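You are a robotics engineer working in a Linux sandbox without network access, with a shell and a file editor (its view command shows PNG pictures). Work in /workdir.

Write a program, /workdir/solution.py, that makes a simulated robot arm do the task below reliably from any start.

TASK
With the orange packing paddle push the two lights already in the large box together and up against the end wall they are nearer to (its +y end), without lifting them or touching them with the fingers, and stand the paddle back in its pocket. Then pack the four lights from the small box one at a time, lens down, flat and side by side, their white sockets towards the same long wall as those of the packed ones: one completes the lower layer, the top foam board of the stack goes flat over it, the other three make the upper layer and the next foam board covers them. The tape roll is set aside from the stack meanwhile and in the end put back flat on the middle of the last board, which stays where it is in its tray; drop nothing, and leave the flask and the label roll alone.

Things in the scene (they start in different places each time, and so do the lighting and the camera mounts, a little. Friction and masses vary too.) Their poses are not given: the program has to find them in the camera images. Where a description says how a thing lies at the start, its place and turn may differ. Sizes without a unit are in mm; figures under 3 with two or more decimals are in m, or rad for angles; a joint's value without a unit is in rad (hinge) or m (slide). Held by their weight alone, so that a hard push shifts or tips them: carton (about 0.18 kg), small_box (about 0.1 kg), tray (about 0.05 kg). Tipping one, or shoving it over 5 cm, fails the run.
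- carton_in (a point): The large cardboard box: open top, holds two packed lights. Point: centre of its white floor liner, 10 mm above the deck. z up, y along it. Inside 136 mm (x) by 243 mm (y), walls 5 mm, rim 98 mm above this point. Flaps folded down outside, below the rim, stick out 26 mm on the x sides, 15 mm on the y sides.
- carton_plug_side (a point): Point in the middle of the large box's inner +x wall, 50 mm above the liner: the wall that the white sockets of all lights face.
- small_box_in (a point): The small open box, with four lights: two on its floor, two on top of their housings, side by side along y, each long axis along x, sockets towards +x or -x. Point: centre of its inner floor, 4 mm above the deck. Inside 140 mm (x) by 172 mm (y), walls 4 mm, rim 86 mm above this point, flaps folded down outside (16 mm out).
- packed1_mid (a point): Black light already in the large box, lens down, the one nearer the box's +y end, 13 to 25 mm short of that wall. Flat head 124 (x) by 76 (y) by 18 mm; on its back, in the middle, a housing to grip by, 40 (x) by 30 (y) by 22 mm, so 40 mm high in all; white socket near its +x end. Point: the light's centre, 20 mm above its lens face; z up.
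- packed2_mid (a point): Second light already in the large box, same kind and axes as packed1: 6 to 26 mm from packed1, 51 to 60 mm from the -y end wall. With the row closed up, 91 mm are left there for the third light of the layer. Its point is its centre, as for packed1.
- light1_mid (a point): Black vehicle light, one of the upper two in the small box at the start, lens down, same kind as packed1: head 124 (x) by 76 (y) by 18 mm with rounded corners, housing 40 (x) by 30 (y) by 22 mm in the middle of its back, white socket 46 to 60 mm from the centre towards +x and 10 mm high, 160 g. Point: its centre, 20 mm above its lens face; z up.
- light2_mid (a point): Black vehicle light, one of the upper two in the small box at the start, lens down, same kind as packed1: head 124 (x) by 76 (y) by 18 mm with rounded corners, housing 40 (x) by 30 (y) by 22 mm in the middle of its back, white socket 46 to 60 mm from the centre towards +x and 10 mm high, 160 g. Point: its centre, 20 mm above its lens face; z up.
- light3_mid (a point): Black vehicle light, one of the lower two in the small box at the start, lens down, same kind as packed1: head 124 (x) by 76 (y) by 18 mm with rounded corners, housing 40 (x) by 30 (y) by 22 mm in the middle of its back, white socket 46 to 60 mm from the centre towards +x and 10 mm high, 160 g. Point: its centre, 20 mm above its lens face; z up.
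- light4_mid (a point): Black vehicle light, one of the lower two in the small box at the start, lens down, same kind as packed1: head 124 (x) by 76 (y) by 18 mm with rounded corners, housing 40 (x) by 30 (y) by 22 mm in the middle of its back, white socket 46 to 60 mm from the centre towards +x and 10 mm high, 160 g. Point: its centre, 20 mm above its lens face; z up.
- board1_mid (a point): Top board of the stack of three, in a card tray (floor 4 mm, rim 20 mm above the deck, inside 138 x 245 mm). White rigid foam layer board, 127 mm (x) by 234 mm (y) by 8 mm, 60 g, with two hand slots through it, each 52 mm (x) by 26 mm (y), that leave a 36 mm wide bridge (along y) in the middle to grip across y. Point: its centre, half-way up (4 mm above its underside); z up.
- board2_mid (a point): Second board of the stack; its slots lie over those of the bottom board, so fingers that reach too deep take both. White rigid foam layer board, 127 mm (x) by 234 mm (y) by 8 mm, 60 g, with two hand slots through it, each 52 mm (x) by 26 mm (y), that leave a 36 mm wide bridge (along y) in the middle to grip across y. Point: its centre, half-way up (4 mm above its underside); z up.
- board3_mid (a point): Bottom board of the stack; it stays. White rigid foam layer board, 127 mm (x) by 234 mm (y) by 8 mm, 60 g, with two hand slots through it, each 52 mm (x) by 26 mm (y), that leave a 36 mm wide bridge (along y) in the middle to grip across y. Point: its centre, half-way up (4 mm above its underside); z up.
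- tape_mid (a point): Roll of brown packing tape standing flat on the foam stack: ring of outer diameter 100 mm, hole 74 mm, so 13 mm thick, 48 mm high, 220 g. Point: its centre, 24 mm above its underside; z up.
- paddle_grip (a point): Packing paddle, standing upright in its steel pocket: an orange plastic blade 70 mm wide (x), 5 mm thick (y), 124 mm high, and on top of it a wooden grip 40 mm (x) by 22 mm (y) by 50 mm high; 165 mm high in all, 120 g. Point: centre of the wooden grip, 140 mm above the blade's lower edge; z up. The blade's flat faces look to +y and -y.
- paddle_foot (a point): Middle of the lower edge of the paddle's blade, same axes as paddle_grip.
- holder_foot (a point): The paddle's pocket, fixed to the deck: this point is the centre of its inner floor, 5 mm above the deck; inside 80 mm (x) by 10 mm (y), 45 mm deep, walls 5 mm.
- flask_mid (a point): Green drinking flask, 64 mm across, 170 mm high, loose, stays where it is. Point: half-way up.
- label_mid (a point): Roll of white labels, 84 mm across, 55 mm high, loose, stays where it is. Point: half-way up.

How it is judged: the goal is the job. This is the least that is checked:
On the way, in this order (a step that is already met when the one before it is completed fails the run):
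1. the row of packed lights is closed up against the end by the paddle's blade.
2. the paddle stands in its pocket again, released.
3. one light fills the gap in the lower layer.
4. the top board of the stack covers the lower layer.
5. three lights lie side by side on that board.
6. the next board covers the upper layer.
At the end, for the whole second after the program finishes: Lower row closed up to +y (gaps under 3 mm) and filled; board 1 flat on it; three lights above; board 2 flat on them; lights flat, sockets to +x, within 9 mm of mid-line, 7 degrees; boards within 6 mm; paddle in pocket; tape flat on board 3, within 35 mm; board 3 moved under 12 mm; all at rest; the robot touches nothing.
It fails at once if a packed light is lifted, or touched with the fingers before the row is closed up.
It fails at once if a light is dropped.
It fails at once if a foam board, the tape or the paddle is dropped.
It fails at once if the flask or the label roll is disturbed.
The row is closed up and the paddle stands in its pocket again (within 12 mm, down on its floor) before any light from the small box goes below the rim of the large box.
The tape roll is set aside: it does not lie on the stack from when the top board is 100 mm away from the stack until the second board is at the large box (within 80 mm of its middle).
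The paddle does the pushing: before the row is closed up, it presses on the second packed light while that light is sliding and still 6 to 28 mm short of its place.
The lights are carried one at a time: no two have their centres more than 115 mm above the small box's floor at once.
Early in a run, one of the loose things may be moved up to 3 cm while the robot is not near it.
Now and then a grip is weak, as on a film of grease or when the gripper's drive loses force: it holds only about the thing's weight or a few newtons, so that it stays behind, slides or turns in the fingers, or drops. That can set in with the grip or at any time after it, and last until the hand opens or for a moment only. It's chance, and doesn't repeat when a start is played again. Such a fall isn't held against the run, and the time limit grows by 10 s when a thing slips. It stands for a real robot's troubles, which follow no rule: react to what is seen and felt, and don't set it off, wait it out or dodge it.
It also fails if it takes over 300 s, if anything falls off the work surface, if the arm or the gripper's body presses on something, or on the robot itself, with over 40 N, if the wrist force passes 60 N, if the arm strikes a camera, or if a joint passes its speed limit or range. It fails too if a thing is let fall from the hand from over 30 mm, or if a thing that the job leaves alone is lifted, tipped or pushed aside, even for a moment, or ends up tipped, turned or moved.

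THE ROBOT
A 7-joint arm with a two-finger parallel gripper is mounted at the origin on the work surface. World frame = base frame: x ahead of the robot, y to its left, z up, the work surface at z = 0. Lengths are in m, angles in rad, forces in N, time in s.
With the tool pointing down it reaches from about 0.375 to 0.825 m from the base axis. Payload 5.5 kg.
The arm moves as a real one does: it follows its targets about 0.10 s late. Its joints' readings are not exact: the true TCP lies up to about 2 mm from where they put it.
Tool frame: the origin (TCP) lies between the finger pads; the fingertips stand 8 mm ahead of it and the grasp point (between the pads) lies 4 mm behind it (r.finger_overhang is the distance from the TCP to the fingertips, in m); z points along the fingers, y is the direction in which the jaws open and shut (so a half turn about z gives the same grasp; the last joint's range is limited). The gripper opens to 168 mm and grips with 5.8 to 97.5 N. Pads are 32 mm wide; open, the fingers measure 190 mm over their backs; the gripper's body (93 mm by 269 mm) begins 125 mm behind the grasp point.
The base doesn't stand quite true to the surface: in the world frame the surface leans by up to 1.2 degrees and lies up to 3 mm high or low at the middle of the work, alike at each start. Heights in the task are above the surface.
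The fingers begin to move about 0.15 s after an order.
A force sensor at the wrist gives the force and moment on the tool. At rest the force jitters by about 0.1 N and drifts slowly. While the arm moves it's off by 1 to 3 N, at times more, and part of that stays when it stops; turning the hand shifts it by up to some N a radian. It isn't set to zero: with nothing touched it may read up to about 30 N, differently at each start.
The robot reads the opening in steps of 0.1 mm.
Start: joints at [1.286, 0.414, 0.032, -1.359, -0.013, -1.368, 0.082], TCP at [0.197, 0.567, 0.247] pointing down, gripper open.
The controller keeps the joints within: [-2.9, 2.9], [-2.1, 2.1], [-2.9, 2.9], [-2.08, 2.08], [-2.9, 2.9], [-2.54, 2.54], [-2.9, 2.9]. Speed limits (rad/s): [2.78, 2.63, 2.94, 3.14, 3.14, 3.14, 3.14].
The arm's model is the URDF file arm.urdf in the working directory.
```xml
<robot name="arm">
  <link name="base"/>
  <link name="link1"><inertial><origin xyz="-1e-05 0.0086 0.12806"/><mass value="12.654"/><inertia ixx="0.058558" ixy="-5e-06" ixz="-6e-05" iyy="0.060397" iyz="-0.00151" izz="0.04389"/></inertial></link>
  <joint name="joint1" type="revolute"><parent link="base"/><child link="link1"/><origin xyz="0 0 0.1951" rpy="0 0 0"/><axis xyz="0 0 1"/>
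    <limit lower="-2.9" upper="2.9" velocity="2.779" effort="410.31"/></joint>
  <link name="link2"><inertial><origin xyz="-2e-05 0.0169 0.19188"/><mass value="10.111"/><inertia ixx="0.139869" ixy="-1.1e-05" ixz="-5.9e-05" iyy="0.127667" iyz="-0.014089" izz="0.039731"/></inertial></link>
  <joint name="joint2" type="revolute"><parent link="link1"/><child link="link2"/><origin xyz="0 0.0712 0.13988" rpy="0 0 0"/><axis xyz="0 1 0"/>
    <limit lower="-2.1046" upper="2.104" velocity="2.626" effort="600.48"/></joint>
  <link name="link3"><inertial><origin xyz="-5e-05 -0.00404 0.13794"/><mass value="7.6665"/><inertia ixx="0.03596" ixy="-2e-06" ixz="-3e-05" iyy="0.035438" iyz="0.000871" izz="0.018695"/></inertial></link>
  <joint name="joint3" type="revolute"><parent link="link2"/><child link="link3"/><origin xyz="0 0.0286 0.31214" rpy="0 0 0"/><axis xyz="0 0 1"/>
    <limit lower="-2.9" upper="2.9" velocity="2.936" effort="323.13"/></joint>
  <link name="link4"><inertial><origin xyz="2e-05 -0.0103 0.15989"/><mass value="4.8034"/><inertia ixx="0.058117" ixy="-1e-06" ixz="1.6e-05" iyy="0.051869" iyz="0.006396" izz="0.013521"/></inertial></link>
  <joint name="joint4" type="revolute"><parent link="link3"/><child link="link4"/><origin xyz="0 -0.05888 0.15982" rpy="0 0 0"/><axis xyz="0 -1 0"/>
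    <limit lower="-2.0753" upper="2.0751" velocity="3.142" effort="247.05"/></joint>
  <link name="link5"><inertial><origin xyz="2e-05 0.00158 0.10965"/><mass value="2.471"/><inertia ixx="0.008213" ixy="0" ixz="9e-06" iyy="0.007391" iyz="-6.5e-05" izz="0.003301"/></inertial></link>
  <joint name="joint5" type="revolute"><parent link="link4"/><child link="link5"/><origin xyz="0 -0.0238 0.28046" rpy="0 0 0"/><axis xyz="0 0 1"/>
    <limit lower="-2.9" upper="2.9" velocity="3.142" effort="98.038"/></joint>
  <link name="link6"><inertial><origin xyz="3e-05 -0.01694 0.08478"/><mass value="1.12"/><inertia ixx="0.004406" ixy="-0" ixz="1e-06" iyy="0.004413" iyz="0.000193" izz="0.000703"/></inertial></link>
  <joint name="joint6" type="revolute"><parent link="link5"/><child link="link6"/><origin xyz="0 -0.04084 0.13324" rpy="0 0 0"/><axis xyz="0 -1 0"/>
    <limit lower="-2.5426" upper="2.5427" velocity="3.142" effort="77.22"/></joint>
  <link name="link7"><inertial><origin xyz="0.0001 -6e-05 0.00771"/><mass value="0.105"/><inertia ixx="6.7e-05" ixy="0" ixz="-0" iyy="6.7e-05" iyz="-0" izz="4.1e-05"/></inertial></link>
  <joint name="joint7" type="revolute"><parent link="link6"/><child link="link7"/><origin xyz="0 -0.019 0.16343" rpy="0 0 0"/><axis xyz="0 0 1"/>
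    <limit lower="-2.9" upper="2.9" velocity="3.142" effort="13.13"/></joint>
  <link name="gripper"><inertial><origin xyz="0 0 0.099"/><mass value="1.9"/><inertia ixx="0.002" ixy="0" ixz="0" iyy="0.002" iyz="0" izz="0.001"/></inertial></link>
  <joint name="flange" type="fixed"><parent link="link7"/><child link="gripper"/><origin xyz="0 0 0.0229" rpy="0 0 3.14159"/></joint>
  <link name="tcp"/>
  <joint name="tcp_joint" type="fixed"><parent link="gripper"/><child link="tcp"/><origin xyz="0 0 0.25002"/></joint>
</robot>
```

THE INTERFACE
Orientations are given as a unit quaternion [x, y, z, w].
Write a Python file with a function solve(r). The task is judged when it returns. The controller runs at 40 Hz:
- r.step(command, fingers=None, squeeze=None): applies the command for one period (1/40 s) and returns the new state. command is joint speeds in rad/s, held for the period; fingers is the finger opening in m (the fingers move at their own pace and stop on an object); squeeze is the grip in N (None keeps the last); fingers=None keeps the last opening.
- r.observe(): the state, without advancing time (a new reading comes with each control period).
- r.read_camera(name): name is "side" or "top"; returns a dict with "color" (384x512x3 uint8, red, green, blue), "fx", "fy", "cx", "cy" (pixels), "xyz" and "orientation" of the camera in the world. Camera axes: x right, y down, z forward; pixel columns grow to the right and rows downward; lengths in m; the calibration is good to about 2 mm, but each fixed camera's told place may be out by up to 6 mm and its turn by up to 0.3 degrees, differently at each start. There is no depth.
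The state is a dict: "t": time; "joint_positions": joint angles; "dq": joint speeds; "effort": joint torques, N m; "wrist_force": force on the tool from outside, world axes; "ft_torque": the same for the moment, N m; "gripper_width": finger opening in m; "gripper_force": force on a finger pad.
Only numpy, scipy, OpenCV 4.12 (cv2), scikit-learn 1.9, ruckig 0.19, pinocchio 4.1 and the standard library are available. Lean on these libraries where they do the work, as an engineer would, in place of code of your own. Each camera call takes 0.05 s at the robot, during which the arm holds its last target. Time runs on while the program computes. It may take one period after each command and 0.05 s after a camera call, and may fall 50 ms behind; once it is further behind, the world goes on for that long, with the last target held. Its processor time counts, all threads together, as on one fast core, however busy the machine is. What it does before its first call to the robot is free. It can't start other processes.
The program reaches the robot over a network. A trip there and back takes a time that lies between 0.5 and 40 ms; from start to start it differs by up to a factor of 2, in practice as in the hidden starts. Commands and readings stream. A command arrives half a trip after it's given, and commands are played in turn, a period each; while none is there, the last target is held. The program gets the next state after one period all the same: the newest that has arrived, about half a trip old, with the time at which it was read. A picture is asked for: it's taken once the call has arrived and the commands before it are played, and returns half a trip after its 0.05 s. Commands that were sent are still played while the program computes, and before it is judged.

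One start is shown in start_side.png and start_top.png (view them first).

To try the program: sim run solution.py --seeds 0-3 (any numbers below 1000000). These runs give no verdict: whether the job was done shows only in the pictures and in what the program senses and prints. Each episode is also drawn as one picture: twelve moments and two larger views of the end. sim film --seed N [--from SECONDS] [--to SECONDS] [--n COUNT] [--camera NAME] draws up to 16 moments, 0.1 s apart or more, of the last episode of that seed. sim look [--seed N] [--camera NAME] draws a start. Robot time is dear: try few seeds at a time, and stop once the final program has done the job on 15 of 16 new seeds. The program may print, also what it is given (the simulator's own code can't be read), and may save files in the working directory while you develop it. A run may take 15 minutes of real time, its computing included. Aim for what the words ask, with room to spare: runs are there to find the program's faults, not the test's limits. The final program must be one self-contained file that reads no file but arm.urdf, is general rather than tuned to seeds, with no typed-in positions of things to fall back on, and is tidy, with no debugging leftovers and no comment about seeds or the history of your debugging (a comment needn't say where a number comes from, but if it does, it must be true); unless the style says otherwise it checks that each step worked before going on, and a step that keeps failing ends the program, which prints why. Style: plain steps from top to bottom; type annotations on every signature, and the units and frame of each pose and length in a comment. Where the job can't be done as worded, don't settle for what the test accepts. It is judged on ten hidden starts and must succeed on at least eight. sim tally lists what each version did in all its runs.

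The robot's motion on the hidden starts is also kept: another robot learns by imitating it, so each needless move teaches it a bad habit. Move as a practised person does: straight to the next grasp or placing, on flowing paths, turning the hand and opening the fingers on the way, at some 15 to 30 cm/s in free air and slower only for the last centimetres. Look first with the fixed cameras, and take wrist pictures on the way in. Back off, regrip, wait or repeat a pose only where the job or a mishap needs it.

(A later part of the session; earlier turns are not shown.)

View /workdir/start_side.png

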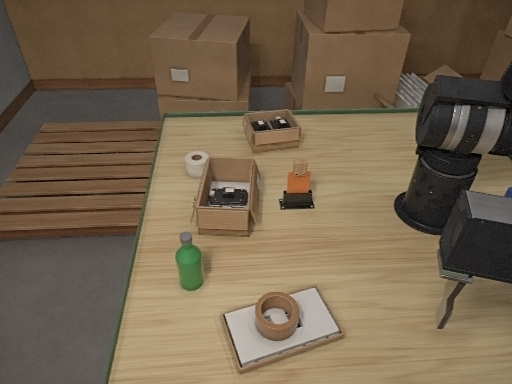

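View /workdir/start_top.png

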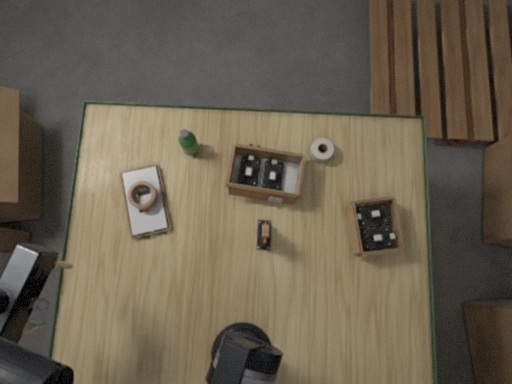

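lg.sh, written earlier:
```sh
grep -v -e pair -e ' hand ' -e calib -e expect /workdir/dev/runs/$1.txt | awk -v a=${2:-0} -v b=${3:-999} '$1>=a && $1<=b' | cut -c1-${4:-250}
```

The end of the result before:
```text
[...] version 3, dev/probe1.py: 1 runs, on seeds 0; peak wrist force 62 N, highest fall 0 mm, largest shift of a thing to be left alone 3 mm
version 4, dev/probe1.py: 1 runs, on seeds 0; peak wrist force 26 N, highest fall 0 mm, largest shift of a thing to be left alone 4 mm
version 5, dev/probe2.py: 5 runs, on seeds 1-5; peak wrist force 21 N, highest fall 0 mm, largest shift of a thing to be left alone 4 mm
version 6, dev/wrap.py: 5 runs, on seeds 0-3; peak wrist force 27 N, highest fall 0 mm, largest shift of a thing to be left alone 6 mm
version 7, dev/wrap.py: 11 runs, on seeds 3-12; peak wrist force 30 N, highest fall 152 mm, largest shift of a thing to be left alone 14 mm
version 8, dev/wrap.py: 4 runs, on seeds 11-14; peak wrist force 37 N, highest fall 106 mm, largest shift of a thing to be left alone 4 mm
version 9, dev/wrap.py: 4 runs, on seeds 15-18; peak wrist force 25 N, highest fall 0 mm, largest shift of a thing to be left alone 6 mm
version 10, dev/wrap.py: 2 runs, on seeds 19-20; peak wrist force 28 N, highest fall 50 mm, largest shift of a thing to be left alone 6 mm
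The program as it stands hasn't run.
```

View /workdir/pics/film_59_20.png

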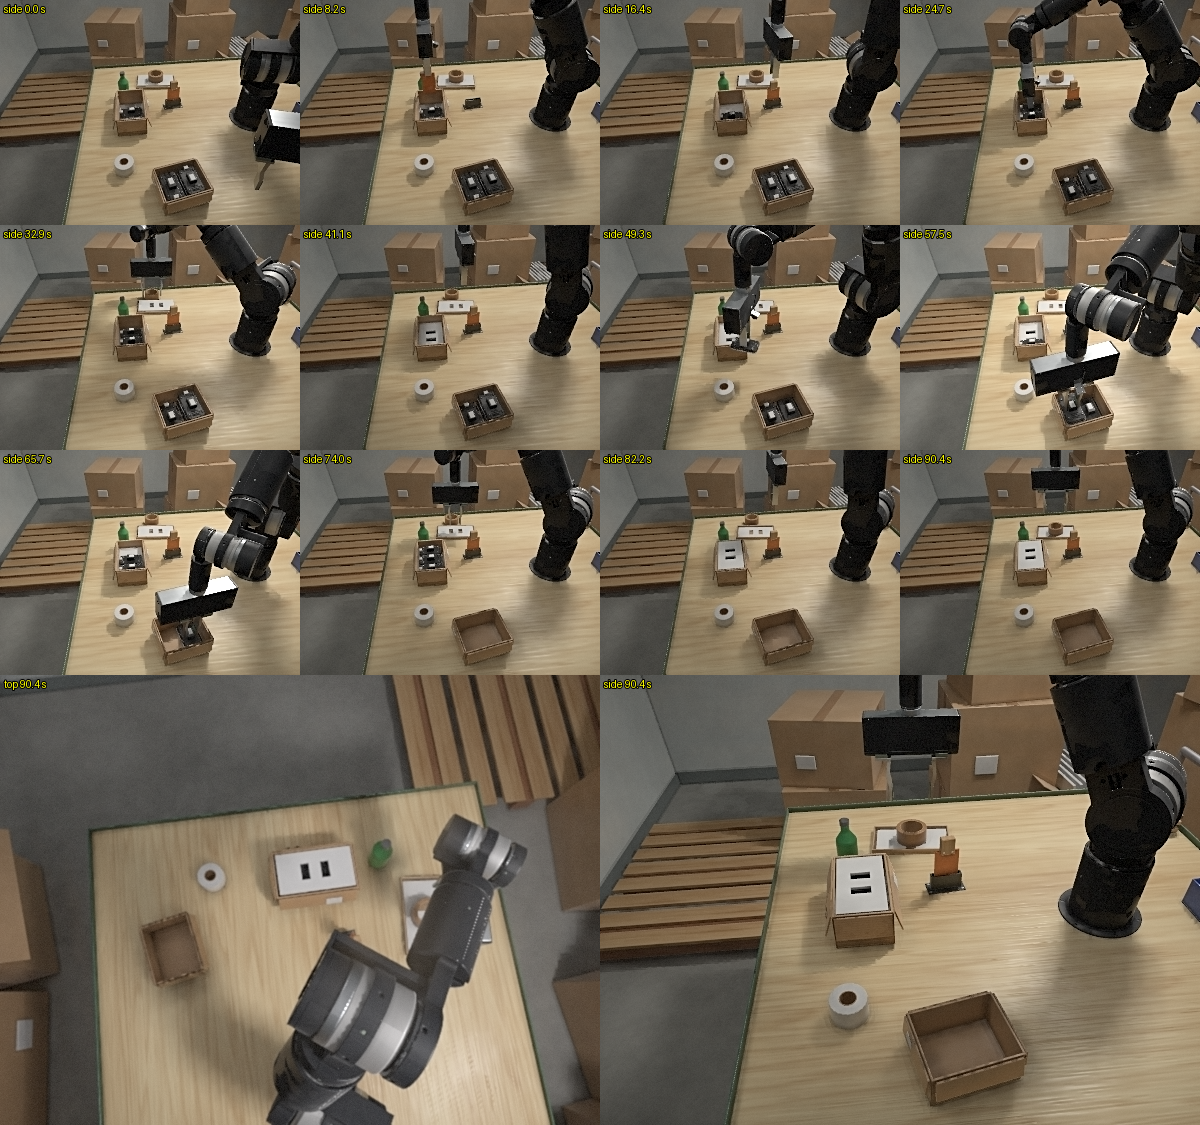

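```bash
cd /workdir; awk 'length>120' solution.py | wc -l; sim run solution.py --seeds 100-103
```

```text
0
seed 100: ran (78.73 s, 3.77 s of it while the program computed)
  peaks (forces smoothed over 0.04 s; joint_speed as a share of its limit): {'wrist_N': 35.1, 'joint_speed': 0.54}
  printed:
    paddle: the hand met something
    paddle: it landed early, having slid in the fingers
    Done. Seen off their places, in mm: row 0.6, light 3.1, tape 1.4, board 4.8, light 2.7, light 3.7, light 2.8, board 3.8
seed 101: ran (80.98 s, 3.02 s of it while the program computed)
  peaks (forces smoothed over 0.04 s; joint_speed as a share of its limit): {'wrist_N': 19.51, 'joint_speed': 0.61}
  printed:
    Done. Seen off their places, in mm: row 0.5, light 1.6, tape 8.6, board 2.4, light 4.1, light 2.2, light 2.7, board 0.6
seed 102: ran (101.15 s, 4.22 s of it while the program computed)
  peaks (forces smoothed over 0.04 s; joint_speed as a share of its limit): {'wrist_N': 31.02, 'joint_speed': 0.61}
  printed:
    light: the hand met something
    Done. Seen off their places, in mm: row 1.5, light 2.4, tape 0.8, board 3.7, light 1.6, light 1.7, light 0.7, board 1.0
seed 103: ran (116.77 s, 6.67 s of it while the program computed)
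  peaks (forces smoothed over 0.04 s; joint_speed as a share of its limit): {'wrist_N': 18.24, 'joint_speed': 0.64}
  printed:
    light: it slipped out of the fingers
    light: it slipped out of the fingers
    board: the hand met something
    Done. Seen off their places, in mm: row 0.6, light 5.5, tape 1.3, board 2.6, light 3.0, light 2.7, light 4.5, board 2.4
seed 100 drawn, picture: /workdir/pics/film_63_100.png
seed 101 drawn, picture: /workdir/pics/film_63_101.png
seed 102 drawn, picture: /workdir/pics/film_63_102.png
seed 103 drawn, picture: /workdir/pics/film_63_103.png
4 run
```

View /workdir/pics/film_63_100.png

View /workdir/pics/film_63_102.png

View /workdir/pics/film_63_103.png

```bash
cd /workdir; sim tally | tail -3
```

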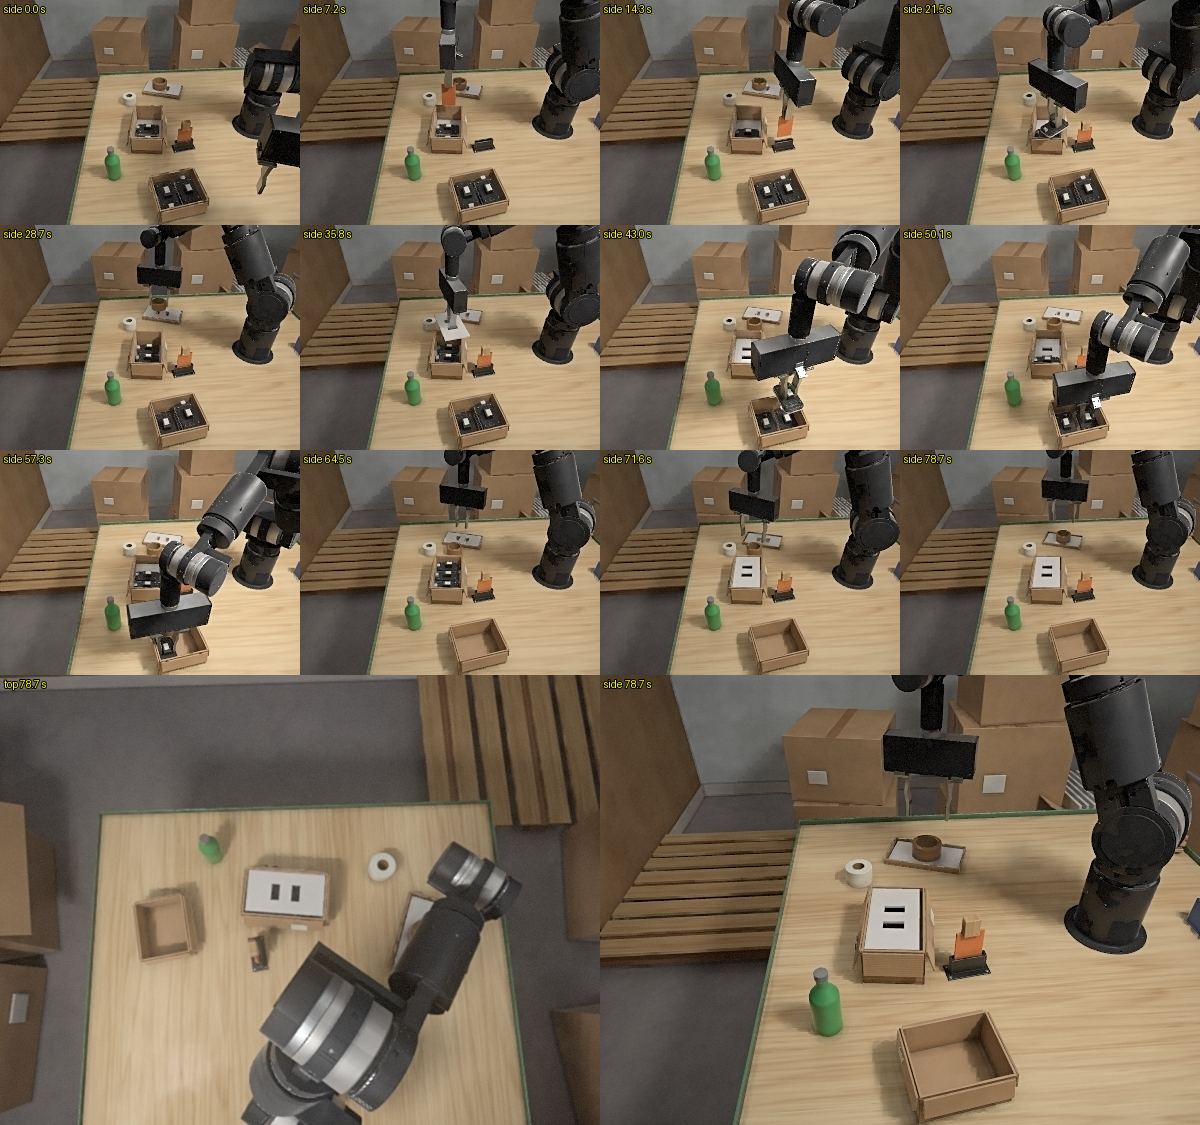

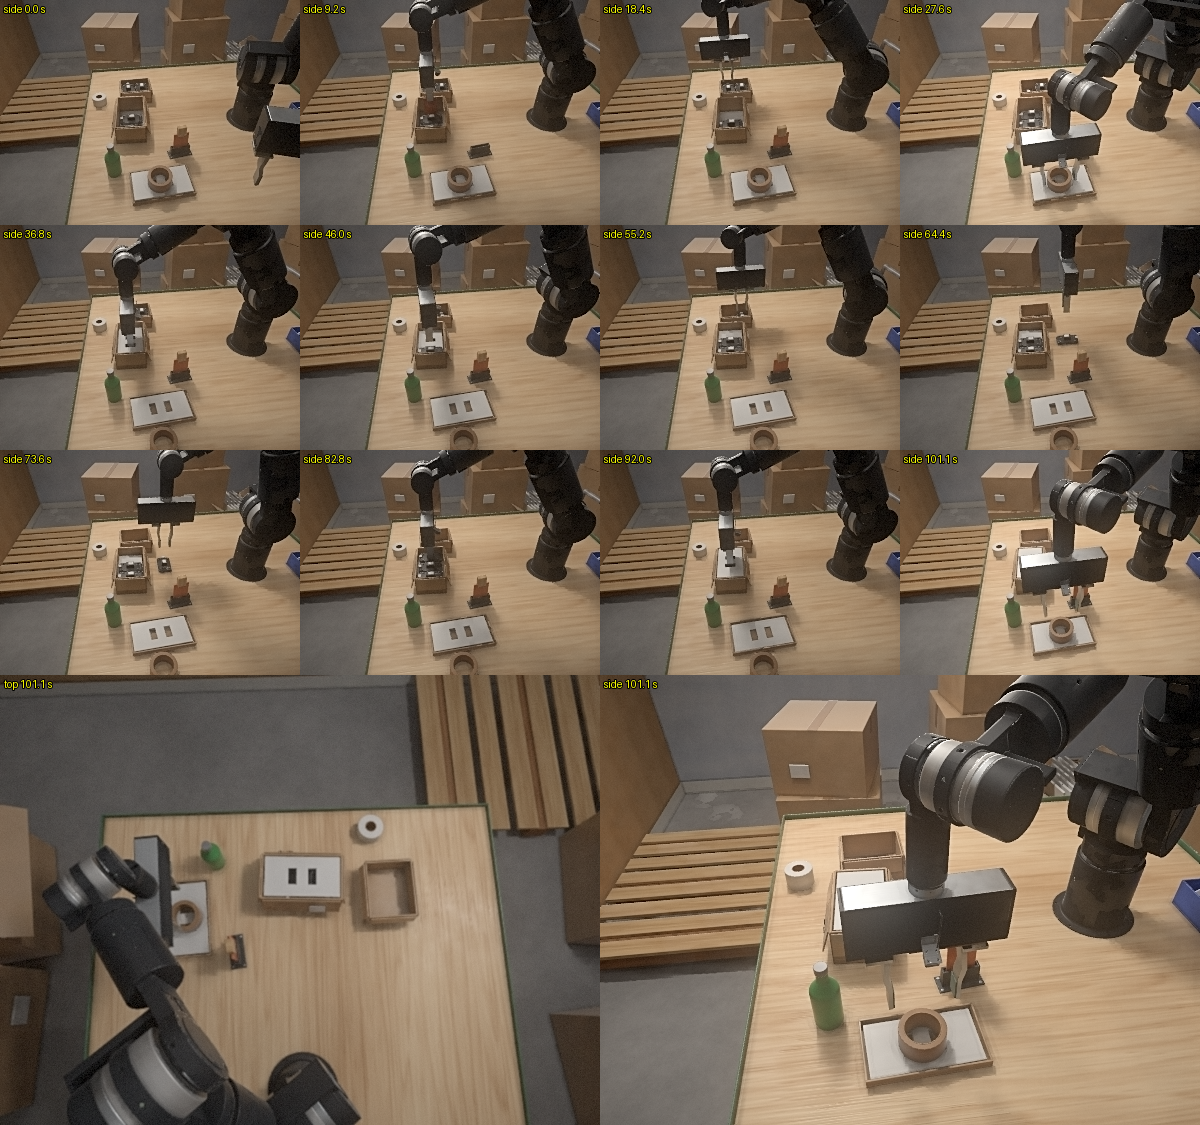

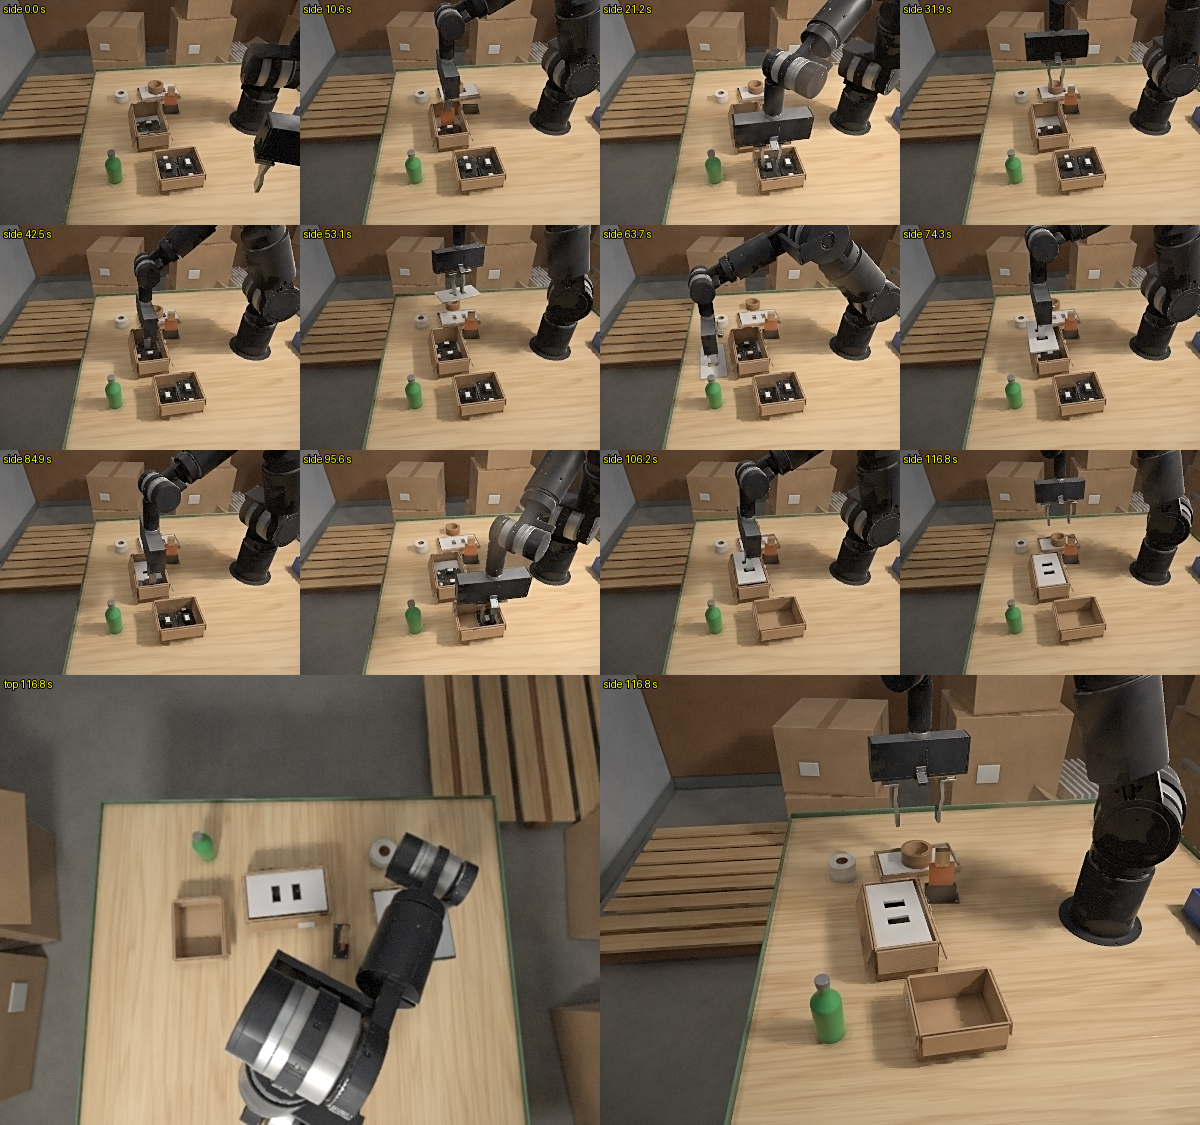

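```text
version 9, dev/wrap.py: 4 runs, on seeds 15-18; peak wrist force 25 N, highest fall 0 mm, largest shift of a thing to be left alone 6 mm
version 10, dev/wrap.py: 2 runs, on seeds 19-20; peak wrist force 28 N, highest fall 50 mm, largest shift of a thing to be left alone 6 mm
version 11, solution.py as it stands: 4 runs, on seeds 100-103; peak wrist force 35 N, highest fall 10 mm, largest shift of a thing to be left alone 3 mm
```

```bash
cd /workdir; sim film --seed 102 --from 55 --to 62 --n 16 --camera side; sim film --seed 103 --from 53 --to 58 --n 16 --camera side; sim film --seed 100 --from 12.4 --to 16.9 --n 16 --camera side
```

```text
picture: /workdir/pics/part_2_102.png
picture: /workdir/pics/part_3_103.png
picture: /workdir/pics/part_4_100.png
```

View /workdir/pics/part_2_102.png

View /workdir/pics/part_3_103.png

View /workdir/pics/part_4_100.png

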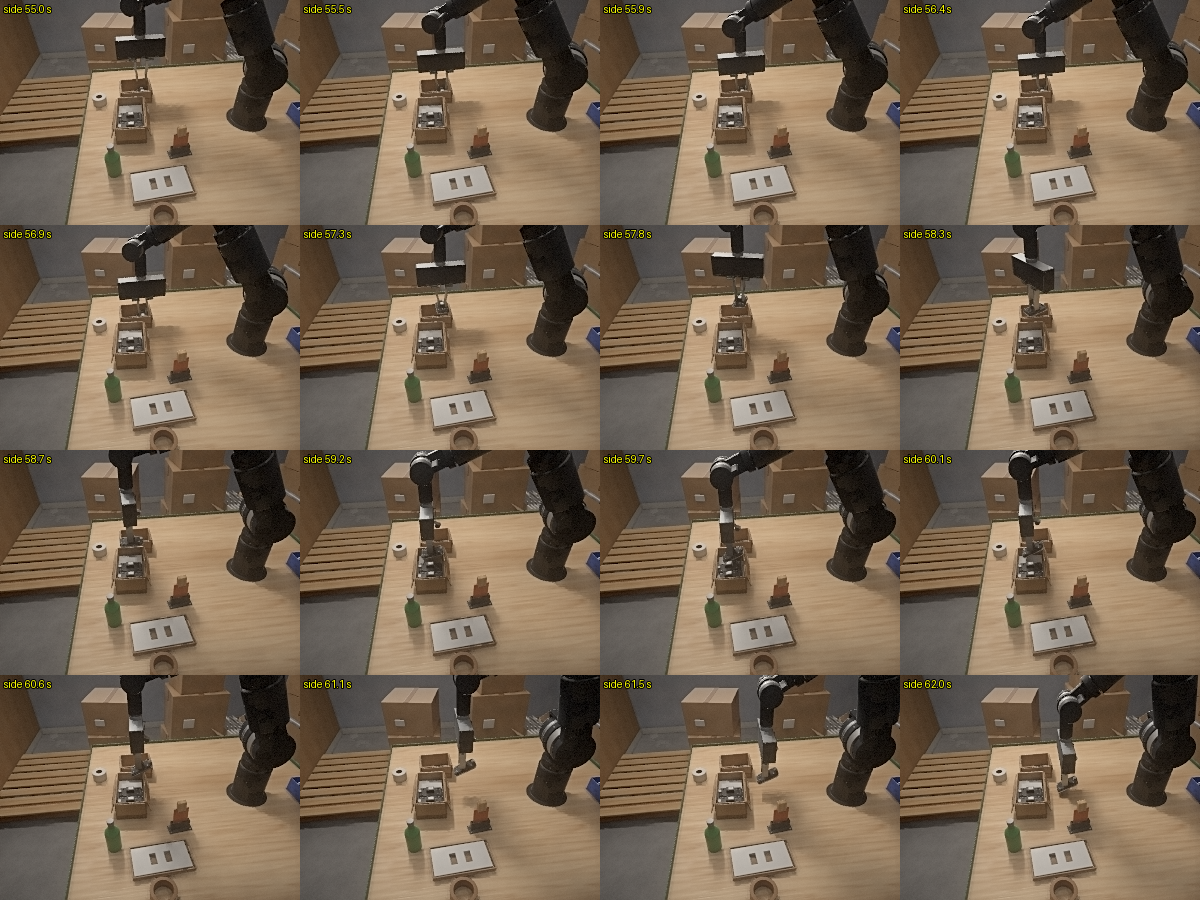

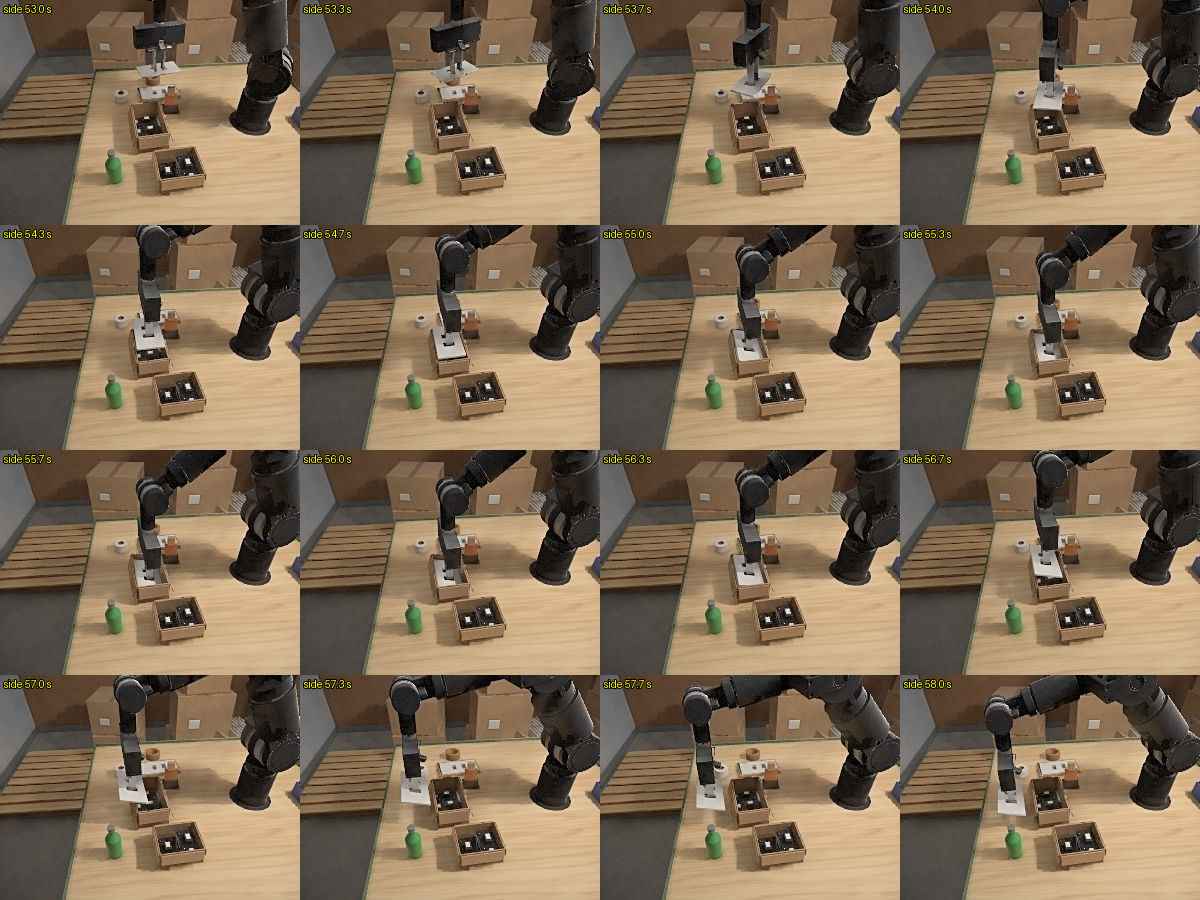

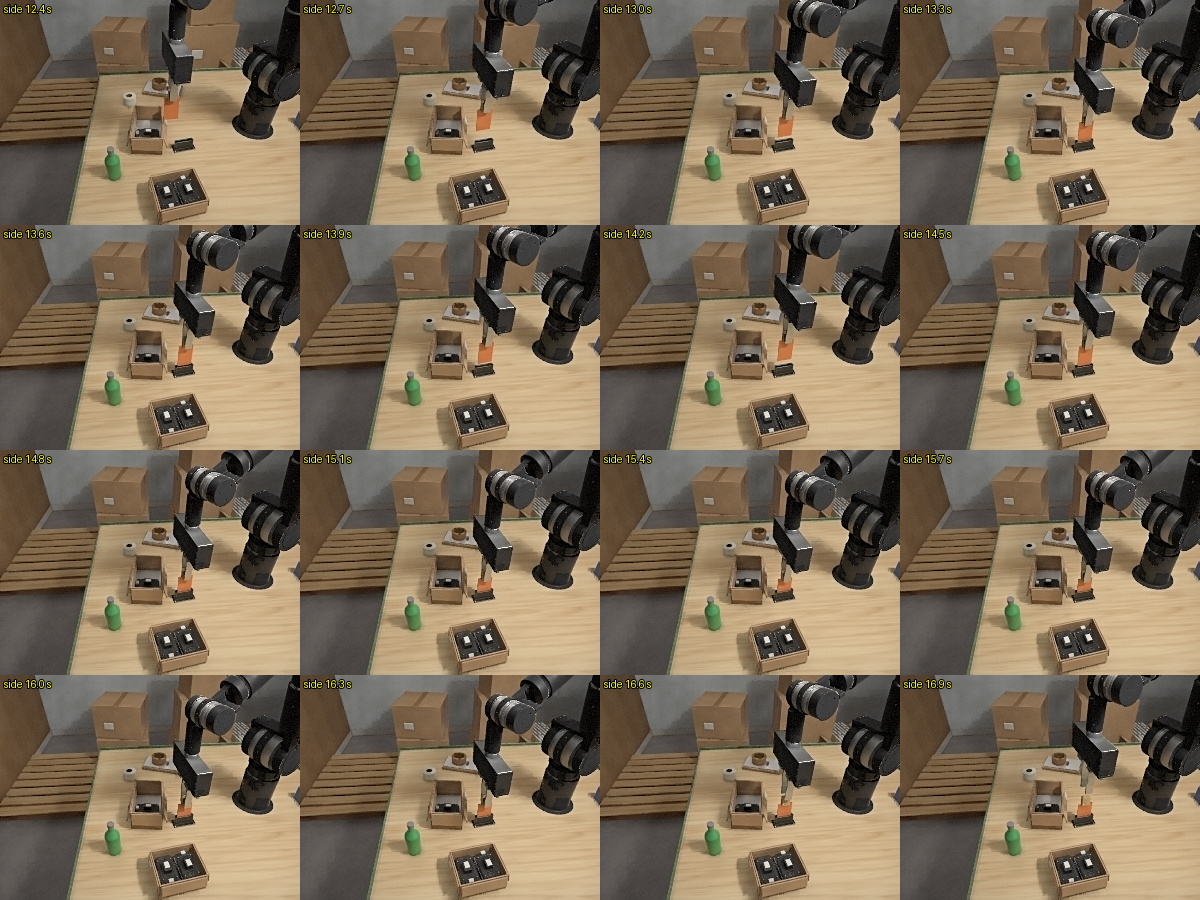

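```bash
cd /workdir; sim run dev/wrap.py --seeds 100,102,103
```

```text
seed 100: ran (87.73 s, 4.97 s of it while the program computed)
  peaks (forces smoothed over 0.04 s; joint_speed as a share of its limit): {'wrist_N': 27.9, 'joint_speed': 0.53}
  printed:
    19.2 light: it slipped out of the fingers
    39.8 tape: it landed early, having slid in the fingers
    86.3 Done. Seen off their places, in mm: row 1.2, light 2.5, tape 1.6, board 3.7, light 2.4, light 2.6, light 2.9, board 3.7
    key 29030 t 86.2583
seed 102: ran (102.54 s, 4.33 s of it while the program computed)
  peaks (forces smoothed over 0.04 s; joint_speed as a share of its limit): {'wrist_N': 33.42, 'joint_speed': 0.62}
  printed:
    9.1 paddle: it may have slid in the fingers
    61.1 light: the hand met something
    101.0 Done. Seen off their places, in mm: row 0.6, light 1.6, tape 0.6, board 4.7, light 2.5, light 2.5, light 0.5, board 1.3
    key 27318 t 101.0417
seed 103: ran (98.67 s, 4.43 s of it while the program computed)
  peaks (forces smoothed over 0.04 s; joint_speed as a share of its limit): {'wrist_N': 29.08, 'joint_speed': 0.64}
  printed:
    9.3 paddle: it may have slid in the fingers
    60.9 light: it landed early, having slid in the fingers
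    69.5 board: the hand met something
    97.2 Done. Seen off their places, in mm: row -0.3, light 4.6, tape 1.0, board 4.0, light 1.9, light 2.2, light 5.2, board 2.6
    key 28370 t 97.2
seed 100 drawn, picture: /workdir/pics/film_66_100.png
seed 102 drawn, picture: /workdir/pics/film_66_102.png
seed 103 drawn, picture: /workdir/pics/film_66_103.png
3 run
```

```bash
cd /workdir; sh dev/lg.sh 27318 0 90 250; echo; sh dev/lg.sh 28370 0 100 250; echo; sh dev/lg.sh 29030 0 20 250; cat dev/replay.py dev/pl.py
```

```text
  0.00 locate carton nan [645.7, -14.5, 0.0, -3.0]  [('packed light', nan, [-2.2, 66.6, 10.0, 0.5]), ('packed light', nan, [-0.3, -28.7, 10.0, -0.1])]
  0.00 locate small box nan [603.8, -290.0, 0.0, -88.5]  [('light', nan, [2.5, 42.8, 44.0, 1.1], 1.3), ('light', nan, [1.6, -41.4, 44.0, 178.8], 1.7)]
  0.00 locate tray nan [540.6, 370.8, 0.0, 93.5]  [('board', nan, [-0.9, 0.2, 20.0, -0.4]), ('tape', nan, [1.6, -6.4, 28.0, -101.7])]
  0.00 locate pocket nan [427.4, 206.7, 0.0, 7.3]  [('paddle', nan, [-1.0, -1.8, 5.0, 0.3])]
  4.73 locate carton 0.83 [637.9, -18.2, 0.0, -2.9]  [('packed light', 0.92, [-1.9, 65.8, 10.0, 0.4]), ('packed light', 0.92, [-0.0, -29.1, 10.0, -0.3])]
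  4.93 grip paddle 22.0 [0.0, -0.1, -117.6, -0.0]
  9.08 PRINT paddle: it may have slid in the fingers
  9.93 grip paddle 22.0 [-0.4, 0.1, -119.4, -0.0]
 11.98 locate carton 0.58 [638.1, -13.8, 0.0, -2.5]  [('packed light', nan, [-2.0, 83.6, 10.0, 0.0]), ('packed light', 0.61, [-1.0, 6.6, 10.0, 0.9])]
 16.33 land paddle [0.5, -0.4, 1.4, -0.0] False
 16.33 locate carton 0.82 [638.8, -14.2, 0.0, -2.6]  [('packed light', 0.91, [-1.9, 84.2, 10.0, -0.4]), ('packed light', 0.87, [-1.6, 8.0, 10.0, 0.0])]
 16.33 locate flask 0.75 [726.3, 271.9, 0.0, -15.9]  []
 16.33 locate small box 0.8 [596.5, -293.9, 0.0, -88.6]  [('light', 0.88, [3.2, 43.0, 44.0, 1.0], 2.2), ('light', 0.84, [2.2, -41.0, 44.0, 179.0], 2.8)]
 20.63 locate carton 0.73 [638.3, -15.6, 0.0, -2.7]  [('packed light', nan, [-0.5, 84.4, 10.0, 0.3]), ('packed light', 0.76, [-0.7, 9.0, 10.0, -0.2])]
 20.91 grip light 29.9 [0.6, -0.5, -22.9, -0.0]
 24.66 land light [0.4, 0.5, 0.4, 0.1] False
 24.66 locate tray 0.82 [535.4, 364.2, 0.0, 93.6]  [('board', 0.68, [-0.4, -1.7, 20.0, 0.1]), ('tape', 0.79, [1.8, -8.7, 28.0, -109.1])]
 24.66 locate flask 0.75 [726.3, 271.3, 0.0, -20.3]  []
 24.66 locate label roll 0.86 [818.2, -249.6, 0.0, -14.2]  []
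 28.75 locate carton 0.83 [639.3, -14.7, 0.0, -2.7]  [('packed light', 0.91, [-2.3, 83.8, 10.0, -0.5]), ('packed light', 0.92, [-1.8, 7.0, 10.0, 0.3]), ('light', 0.92, [-0.6, -71.2, 10.0, 0.4], 1.8)]
 29.18 grip tape 100.5 [0.3, 0.0, -18.5, -180.0]
 31.76 land tape [0.5, -0.0, 0.4, 0.0] False
 31.76 locate tray 0.95 [535.5, 364.6, 0.0, 93.5]  [('board', 0.94, [-1.3, -2.9, 20.0, -0.1])]
 34.27 locate carton 0.84 [639.4, -14.5, 0.0, -2.7]  [('packed light', 0.9, [-2.2, 83.5, 10.0, -0.3]), ('packed light', 0.92, [-1.9, 6.9, 10.0, 0.4]), ('light', 0.93, [-0.6, -71.2, 10.0, 0.3], 2.4)]
 34.27 locate tape 0.62 [549.7, 511.2, 0.0, -271.8]  []
 34.88 grip board 35.8 [0.4, 0.2, -2.5, -180.0]
 39.11 land board [0.9, -0.1, 0.4, -180.0] False
 39.11 locate small box 0.72 [597.1, -294.1, 0.0, -88.8]  [('light', 0.83, [2.2, -41.9, 44.0, 179.3], 2.8), ('light', 0.52, [2.0, 42.4, 4.0, -178.9], 1.0)]
 42.42 locate carton 0.93 [637.7, -15.9, 0.0, -3.0]  [('board', 0.89, [3.6, 1.2, 50.0, -179.5])]
 42.64 grip light 29.9 [-0.3, 0.5, -23.0, 0.0]
 46.37 land light [0.4, -0.2, 0.5, -0.0] False
 46.37 locate small box 0.77 [596.5, -294.7, 0.0, -88.6]  [('light', 0.87, [2.4, 42.8, 4.0, -178.9], 2.0), ('light', 0.7, [-7.7, -42.9, 4.0, -179.4], 0.1)]
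 50.00 locate carton 0.86 [638.3, -13.4, 0.0, -3.2]  [('light', 0.9, [1.2, 80.3, 58.0, -0.7], 1.6), ('board', 0.8, [2.8, -1.2, 50.0, -179.1])]
 50.36 grip light 29.9 [-0.1, 0.5, -22.9, -0.0]
 54.11 land light [0.3, 0.6, 0.4, 0.0] False
 54.11 locate small box 0.64 [596.6, -295.3, 0.0, -88.6]  [('light', 0.76, [-8.1, -43.1, 4.0, -178.6], 0.3)]
 57.57 locate carton 0.89 [638.4, -13.9, 0.0, -3.2]  [('light', 0.91, [1.1, 81.3, 58.0, -0.3], 2.6), ('light', 0.93, [2.3, 5.9, 58.0, -0.5], 2.2)]
 58.04 grip light 30.0 [0.1, 0.5, -23.0, 0.0]
 64.72 land light [0.4, -0.1, 22.6, -0.0] False
 67.45 found flat [433.3, -79.2, 0.0, 177.3]
 67.45 locate light 0.93 [433.2, -78.9, 0.0, 177.3]  []
 70.72 locate carton 0.9 [638.5, -13.9, 0.0, -3.1]  [('light', 0.9, [2.6, 81.3, 58.0, -0.5], 2.6), ('light', 0.94, [2.7, 5.8, 58.0, -0.7], 2.2)]
 71.10 grip light 30.0 [-0.5, 0.1, -22.8, -180.0]
 74.05 land light [0.7, 0.3, 0.2, -0.0] False
 74.05 locate light nan [450.3, -80.7, 0.0, -92.7]  []
 80.12 locate carton 0.75 [638.4, -13.8, 0.0, -3.1]  [('light', 0.93, [2.6, 81.3, 58.0, -0.5], 2.6), ('light', 0.74, [2.8, 5.6, 58.0, -0.7], 2.2)]
 80.48 grip light 29.9 [-0.1, -0.4, -22.8, 0.0]
 85.06 land light [0.5, 0.4, 0.2, 0.0] False
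 85.06 locate tray 0.87 [535.9, 362.3, 0.0, 93.6]  [('board', 0.81, [-1.4, -1.6, 12.0, 0.0])]
 88.70 locate carton 0.81 [638.9, -14.2, 0.0, -3.1]  [('light', 0.92, [2.2, 81.6, 58.0, -0.5], 2.6), ('light', 0.93, [2.3, 5.3, 58.0, -0.3], 2.2), ('light', 0.9, [0.4, -73.1, 58.0, 0.1], 2.3)]
 89.15 grip board 35.8 [0.2, -0.1, -2.4, -180.0]

  0.00 locate carton nan [557.9, 43.6, 0.0, 5.0]  [('packed light', nan, [-2.3, 67.9, 10.0, -1.0]), ('packed light', nan, [-1.0, -28.3, 10.0, -1.7])]
  0.00 locate small box nan [458.9, 319.6, 0.0, -265.8]  [('light', nan, [1.2, 40.6, 44.0, -1.6], 2.3), ('light', nan, [4.0, -42.9, 44.0, 179.4], 1.8)]
  0.00 locate tray nan [469.3, -305.8, 0.0, 96.8]  [('board', nan, [-0.4, 0.4, 20.0, -0.1]), ('tape', nan, [-3.2, -16.9, 28.0, -102.6])]
  0.00 locate pocket nan [423.1, -119.3, 0.0, -4.0]  [('paddle', nan, [-3.0, 1.6, 5.0, -1.4])]
  5.68 locate carton 0.76 [555.3, 34.9, 0.0, 4.6]  [('packed light', 0.95, [-3.3, 67.5, 10.0, -0.6]), ('packed light', 0.71, [-0.9, -28.8, 10.0, -1.2])]
  5.89 grip paddle 22.0 [-0.4, -0.2, -118.0, -0.0]
  9.27 PRINT paddle: it may have slid in the fingers
 10.19 grip paddle 22.0 [-0.4, 0.1, -119.0, 0.0]
 12.24 locate carton 0.56 [556.4, 40.7, 0.0, 5.1]  [('packed light', nan, [-3.2, 83.6, 10.0, 0.0]), ('packed light', 0.85, [-2.2, 6.4, 10.0, -0.1])]
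 16.44 land paddle [0.2, -0.2, 1.0, 0.0] False
 16.44 locate carton 0.82 [556.6, 40.2, 0.0, 4.8]  [('packed light', 0.93, [-3.0, 84.1, 10.0, 0.8]), ('packed light', 0.85, [-2.6, 7.7, 10.0, 0.4])]
 16.44 locate flask 0.79 [722.3, 302.8, 0.0, -2.2]  []
 16.44 locate small box 0.87 [456.6, 310.7, 0.0, -266.1]  [('light', 0.93, [1.2, 40.9, 44.0, -1.2], 2.3), ('light', 0.85, [4.4, -43.2, 44.0, 179.5], 3.0)]
 20.37 locate carton 0.88 [557.8, 39.3, 0.0, 5.2]  [('packed light', 0.93, [-2.4, 84.5, 10.0, 0.2]), ('packed light', 0.94, [-2.9, 8.5, 10.0, -0.5])]
 20.64 grip light 29.9 [1.6, 1.3, -22.9, -0.1]
 24.69 land light [0.6, 0.2, 0.4, 0.0] False
 24.69 locate tray 0.89 [469.8, -316.8, 0.0, 97.0]  [('board', 0.87, [0.8, 4.1, 20.0, -0.7]), ('tape', 0.79, [-3.0, -15.3, 28.0, -111.8])]
 24.69 locate flask 0.78 [723.2, 301.3, 0.0, -2.2]  []
 24.69 locate label roll 0.92 [703.1, -271.8, 0.0, -3.6]  []
 28.15 locate carton 0.84 [558.1, 39.8, 0.0, 5.0]  [('packed light', 0.93, [-3.2, 84.3, 10.0, 0.5]), ('packed light', 0.93, [-3.1, 7.9, 10.0, 0.0]), ('light', 0.92, [4.1, -68.5, 10.0, 0.9], 1.9)]
 28.59 grip tape 98.2 [-0.5, -0.5, -18.4, -180.0]
 31.19 land tape [-0.1, -0.4, 0.4, 0.0] False
 31.19 locate tray 0.84 [467.9, -315.8, 0.0, 95.6]  [('board', 0.76, [-0.1, 1.5, 20.0, 0.5])]
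 33.73 locate carton 0.86 [558.1, 39.9, 0.0, 5.0]  [('packed light', 0.93, [-3.3, 84.2, 10.0, 0.6]), ('packed light', 0.93, [-3.1, 7.8, 10.0, 0.0]), ('light', 0.94, [4.1, -68.5, 10.0, 0.9], 2.5)]
 33.73 locate tape nan [490.3, -460.0, 0.0, -263.0]  []
 34.08 grip board 35.8 [-0.5, -0.1, -2.4, -180.0]
 38.30 land board [0.3, 0.1, 0.4, -180.0] False
 38.30 locate small box 0.85 [458.7, 310.5, 0.0, -266.3]  [('light', 0.93, [1.1, 41.6, 44.0, -1.2], 2.3), ('light', 0.77, [-1.2, -40.7, 4.0, -1.2], 1.2)]
 41.64 locate carton 0.88 [558.4, 39.7, 0.0, 4.9]  [('board', 0.84, [2.6, 1.7, 50.0, -179.3])]
 42.07 grip light 29.9 [-0.9, -0.3, -22.9, -0.0]
 45.52 land light [0.3, 0.1, 0.4, 0.0] False
 45.52 locate small box 0.77 [458.8, 309.9, 0.0, -266.3]  [('light', 0.83, [-3.6, 42.6, 4.0, 178.7], 1.2), ('light', 0.87, [-0.1, -41.5, 4.0, -1.9], 1.8)]
 48.93 locate carton 0.89 [558.8, 38.9, 0.0, 4.9]  [('light', 0.9, [-2.1, 84.2, 58.0, 0.2], 1.5), ('board', 0.92, [2.2, 2.8, 50.0, -179.5])]
 49.33 grip light 29.9 [-0.4, 0.1, -22.9, 0.0]
 52.98 land light [0.4, -0.4, 0.4, -0.0] False
 52.98 locate small box 0.82 [459.1, 309.9, 0.0, -266.3]  [('light', 0.88, [-4.0, 42.6, 4.0, 179.0], 2.1)]
 56.45 locate carton 0.86 [558.6, 38.9, 0.0, 5.0]  [('light', 0.91, [-1.8, 83.7, 58.0, 0.4], 2.6), ('light', 0.9, [-1.6, 5.7, 58.0, 0.1], 2.7)]
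 57.01 grip light 30.0 [0.6, -0.2, -22.9, -0.0]
 60.86 PRINT light: it landed early, having slid in the fingers
 62.23 land light [0.8, -0.2, 3.3, 0.0] False
 62.23 locate tray 0.94 [469.7, -314.6, 0.0, 96.2]  [('board', 0.93, [-0.1, 1.5, 12.0, 0.6])]
 65.28 locate carton 0.81 [558.8, 39.2, 0.0, 4.8]  [('light', 0.9, [-2.3, 83.8, 58.0, 0.6], 2.6), ('light', 0.83, [4.7, -72.3, 58.0, 0.4], 1.9), ('light', 0.92, [-2.2, 5.0, 58.0, 0.6], 2.7)]
 65.72 grip board 35.8 [-0.1, -0.6, -2.4, 180.0]
 75.58 land board [-0.6, 0.2, 6.0, -0.0] False
 79.00 found flat [743.4, 51.9, 0.0, 5.2]
 79.00 locate board 0.82 [743.4, 51.9, 0.0, 5.2]  []
 84.51 locate carton 0.78 [558.4, 39.5, 0.0, 4.8]  [('light', nan, [-1.6, 82.8, 58.0, 0.4], 2.6), ('light', 0.74, [5.2, -72.6, 58.0, -0.1], 2.7), ('light', 0.9, [-1.7, 4.4, 58.0, 0.8], 2.7)]
 85.11 grip board 35.8 [-0.6, -0.5, -2.5, -0.0]
 89.08 land board [0.4, 0.2, 0.4, -0.0] False
 89.08 locate tape 0.51 [486.3, -458.0, 0.0, -261.9]  []
 92.88 locate carton 0.93 [557.2, 41.1, 0.0, 5.1]  [('board', 0.95, [2.2, -0.9, 98.0, -0.2])]
 92.88 locate tray 0.88 [471.1, -314.8, 0.0, 95.7]  [('board', 0.88, [3.2, 3.0, 4.0, 0.1])]
 93.30 grip tape 98.4 [-0.3, -0.1, -18.4, 180.0]
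 95.83 land tape [-0.3, -0.2, 0.4, -0.0] False
 97.20 locate tray 0.85 [471.0, -314.7, 0.0, 96.1]  [('board', nan, [1.8, 2.3, 4.0, 0.1]), ('tape', 0.77, [0.8, 1.3, 12.0, -1.0])]
 97.20 PRINT Done. Seen off their places, in mm: row -0.3, light 4.6, tape 1.0, board 4.0, light 1.9, light 2.2, light 5.2, board 2.6

  0.00 locate carton nan [579.3, 26.4, 0.0, -6.3]  [('packed light', nan, [0.2, 62.1, 10.0, 1.1]), ('packed light', nan, [-0.5, -28.4, 10.0, -0.6])]
  0.00 locate small box nan [487.5, 406.9, 0.0, -261.1]  [('light', nan, [0.2, 40.0, 44.0, -177.9], 1.8), ('light', nan, [-1.4, -43.2, 44.0, 0.9], 1.5)]
  0.00 locate tray nan [453.1, -404.8, 0.0, 71.0]  [('board', nan, [0.8, 0.9, 20.0, -0.1]), ('tape', nan, [-1.8, -20.6, 28.0, -71.2])]
  0.00 locate pocket nan [408.2, 121.7, 0.0, 8.8]  [('paddle', nan, [-0.5, 0.2, 5.0, 0.9])]
  5.11 locate carton 0.8 [579.1, 35.6, 0.0, -6.1]  [('packed light', 0.95, [1.2, 58.9, 10.0, 1.0]), ('packed light', 0.91, [0.9, -30.0, 10.0, -0.8])]
  5.32 grip paddle 22.0 [0.2, -0.3, -118.1, -0.1]
 10.34 locate carton nan [581.3, 39.1, 0.0, -5.9]  [('packed light', nan, [1.2, 84.2, 10.0, 0.0]), ('packed light', 0.83, [1.1, 6.3, 10.0, 0.2])]
 14.44 land paddle [0.6, 0.3, 0.1, -0.0] False
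 14.44 locate carton 0.86 [581.0, 39.0, 0.0, -5.9]  [('packed light', 0.95, [1.8, 79.8, 10.0, 0.5]), ('packed light', 0.9, [1.5, 6.4, 10.0, 0.2])]
 14.44 locate flask 0.77 [744.2, 273.2, 0.0, -10.0]  []
 14.44 locate small box 0.74 [490.0, 412.0, 0.0, -260.7]  [('light', 0.83, [4.7, 40.3, 44.0, -178.4], 2.4), ('light', 0.84, [-1.3, -42.3, 44.0, 0.4], 2.7)]
 18.06 locate carton 0.86 [580.6, 37.5, 0.0, -6.0]  [('packed light', 0.91, [2.5, 82.5, 10.0, 0.2]), ('packed light', 0.91, [1.2, 7.0, 10.0, -0.1])]
 18.51 grip light 29.9 [2.0, -1.0, -22.9, -0.0]
 19.23 PRINT light: it slipped out of the fingers
from t7 import *
import glob
SH={'carton':S.CARTON,'packed light':S.LIGHT,'light':S.LIGHT,'small box':S.SMALL_BOX,'tray':S.TRAY,'board':S.BOARD,'tape':S.TAPE,'pocket':S.POCKET,'paddle':S.PADDLE,'flask':S.FLASK,'label roll':S.LABEL_ROLL}
class RP:
    finger_overhang=.008
    def __init__(s,pics): s.pics=pics; s.i=0
    def observe(s): return s.pics[s.i][2]
    def read_camera(s,n): return s.pics[s.i+(n=='side')][1]
def load(key):
    steps,pics,scenes=pickle.load(open(f'/workdir/dev/runs/{key}.pk','rb')); r=RP(pics); sc=S.Scene(S.Arm(r)); return steps,pics,scenes,r,sc
def goto(sc,r,snap):
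    i,err,things=snap; r.i=i; sc.arm.state=r.observe(); sc.arm.opening=sc.arm.state['gripper_width']; sc.errors=dict(err)
    sc.things=[S.Thing(n,SH[n],p.copy()) for n,p,h,_ in things]; by={t.name:t for t in sc.things}; sc.held=None
    for t,(n,p,h,held) in zip(sc.things,things): t.holder=by.get(h)
    sc.look(); return by
import sys,pickle; sys.path.insert(0,'/workdir/dev')
from viz import *; import kin
steps,pics,scenes=pickle.load(open(f'/workdir/dev/runs/{sys.argv[1]}.pk','rb'))
t=np.array([s[3]['t'] for s in steps]); q=pics[0][2]['joint_positions']+np.cumsum([s[0] for s in steps],0)/40
P=np.array([kin.fk(x).translation for x in q]); Q=np.array([kin.fk(s[3]['joint_positions']).translation for s in steps])
F=np.array([s[3]['wrist_force'] for s in steps]); T=np.array([s[3]['ft_torque'] for s in steps]); w=np.array([[s[3]['gripper_width'],s[1]] for s in steps]); g=np.array([s[3]['gripper_force'] for s in steps])
m=(t>=float(sys.argv[2]))&(t<=float(sys.argv[3])); V=np.linalg.norm(np.gradient(Q,t,axis=0),axis=1)
if len(sys.argv)>4:
    for i in np.flatnonzero(m): print(round(t[i],3),(Q[i]*1e3).round(1),(F[i]-F[m][0]).round(1),(T[i]-T[m][0]).round(2),round(w[i,0]*1e3,1),round(g[i],1))
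plot([('p',Q[m]),('v',V[m]),('err4',(Q-np.roll(P,4,0))[m].clip(-.004,.004)),('F',(F-F[0])[m]),('T',(T-T[m][0])[m]),('w',w[m]),('gf',g[m])],t[m],'/workdir/dev/b.png')
```

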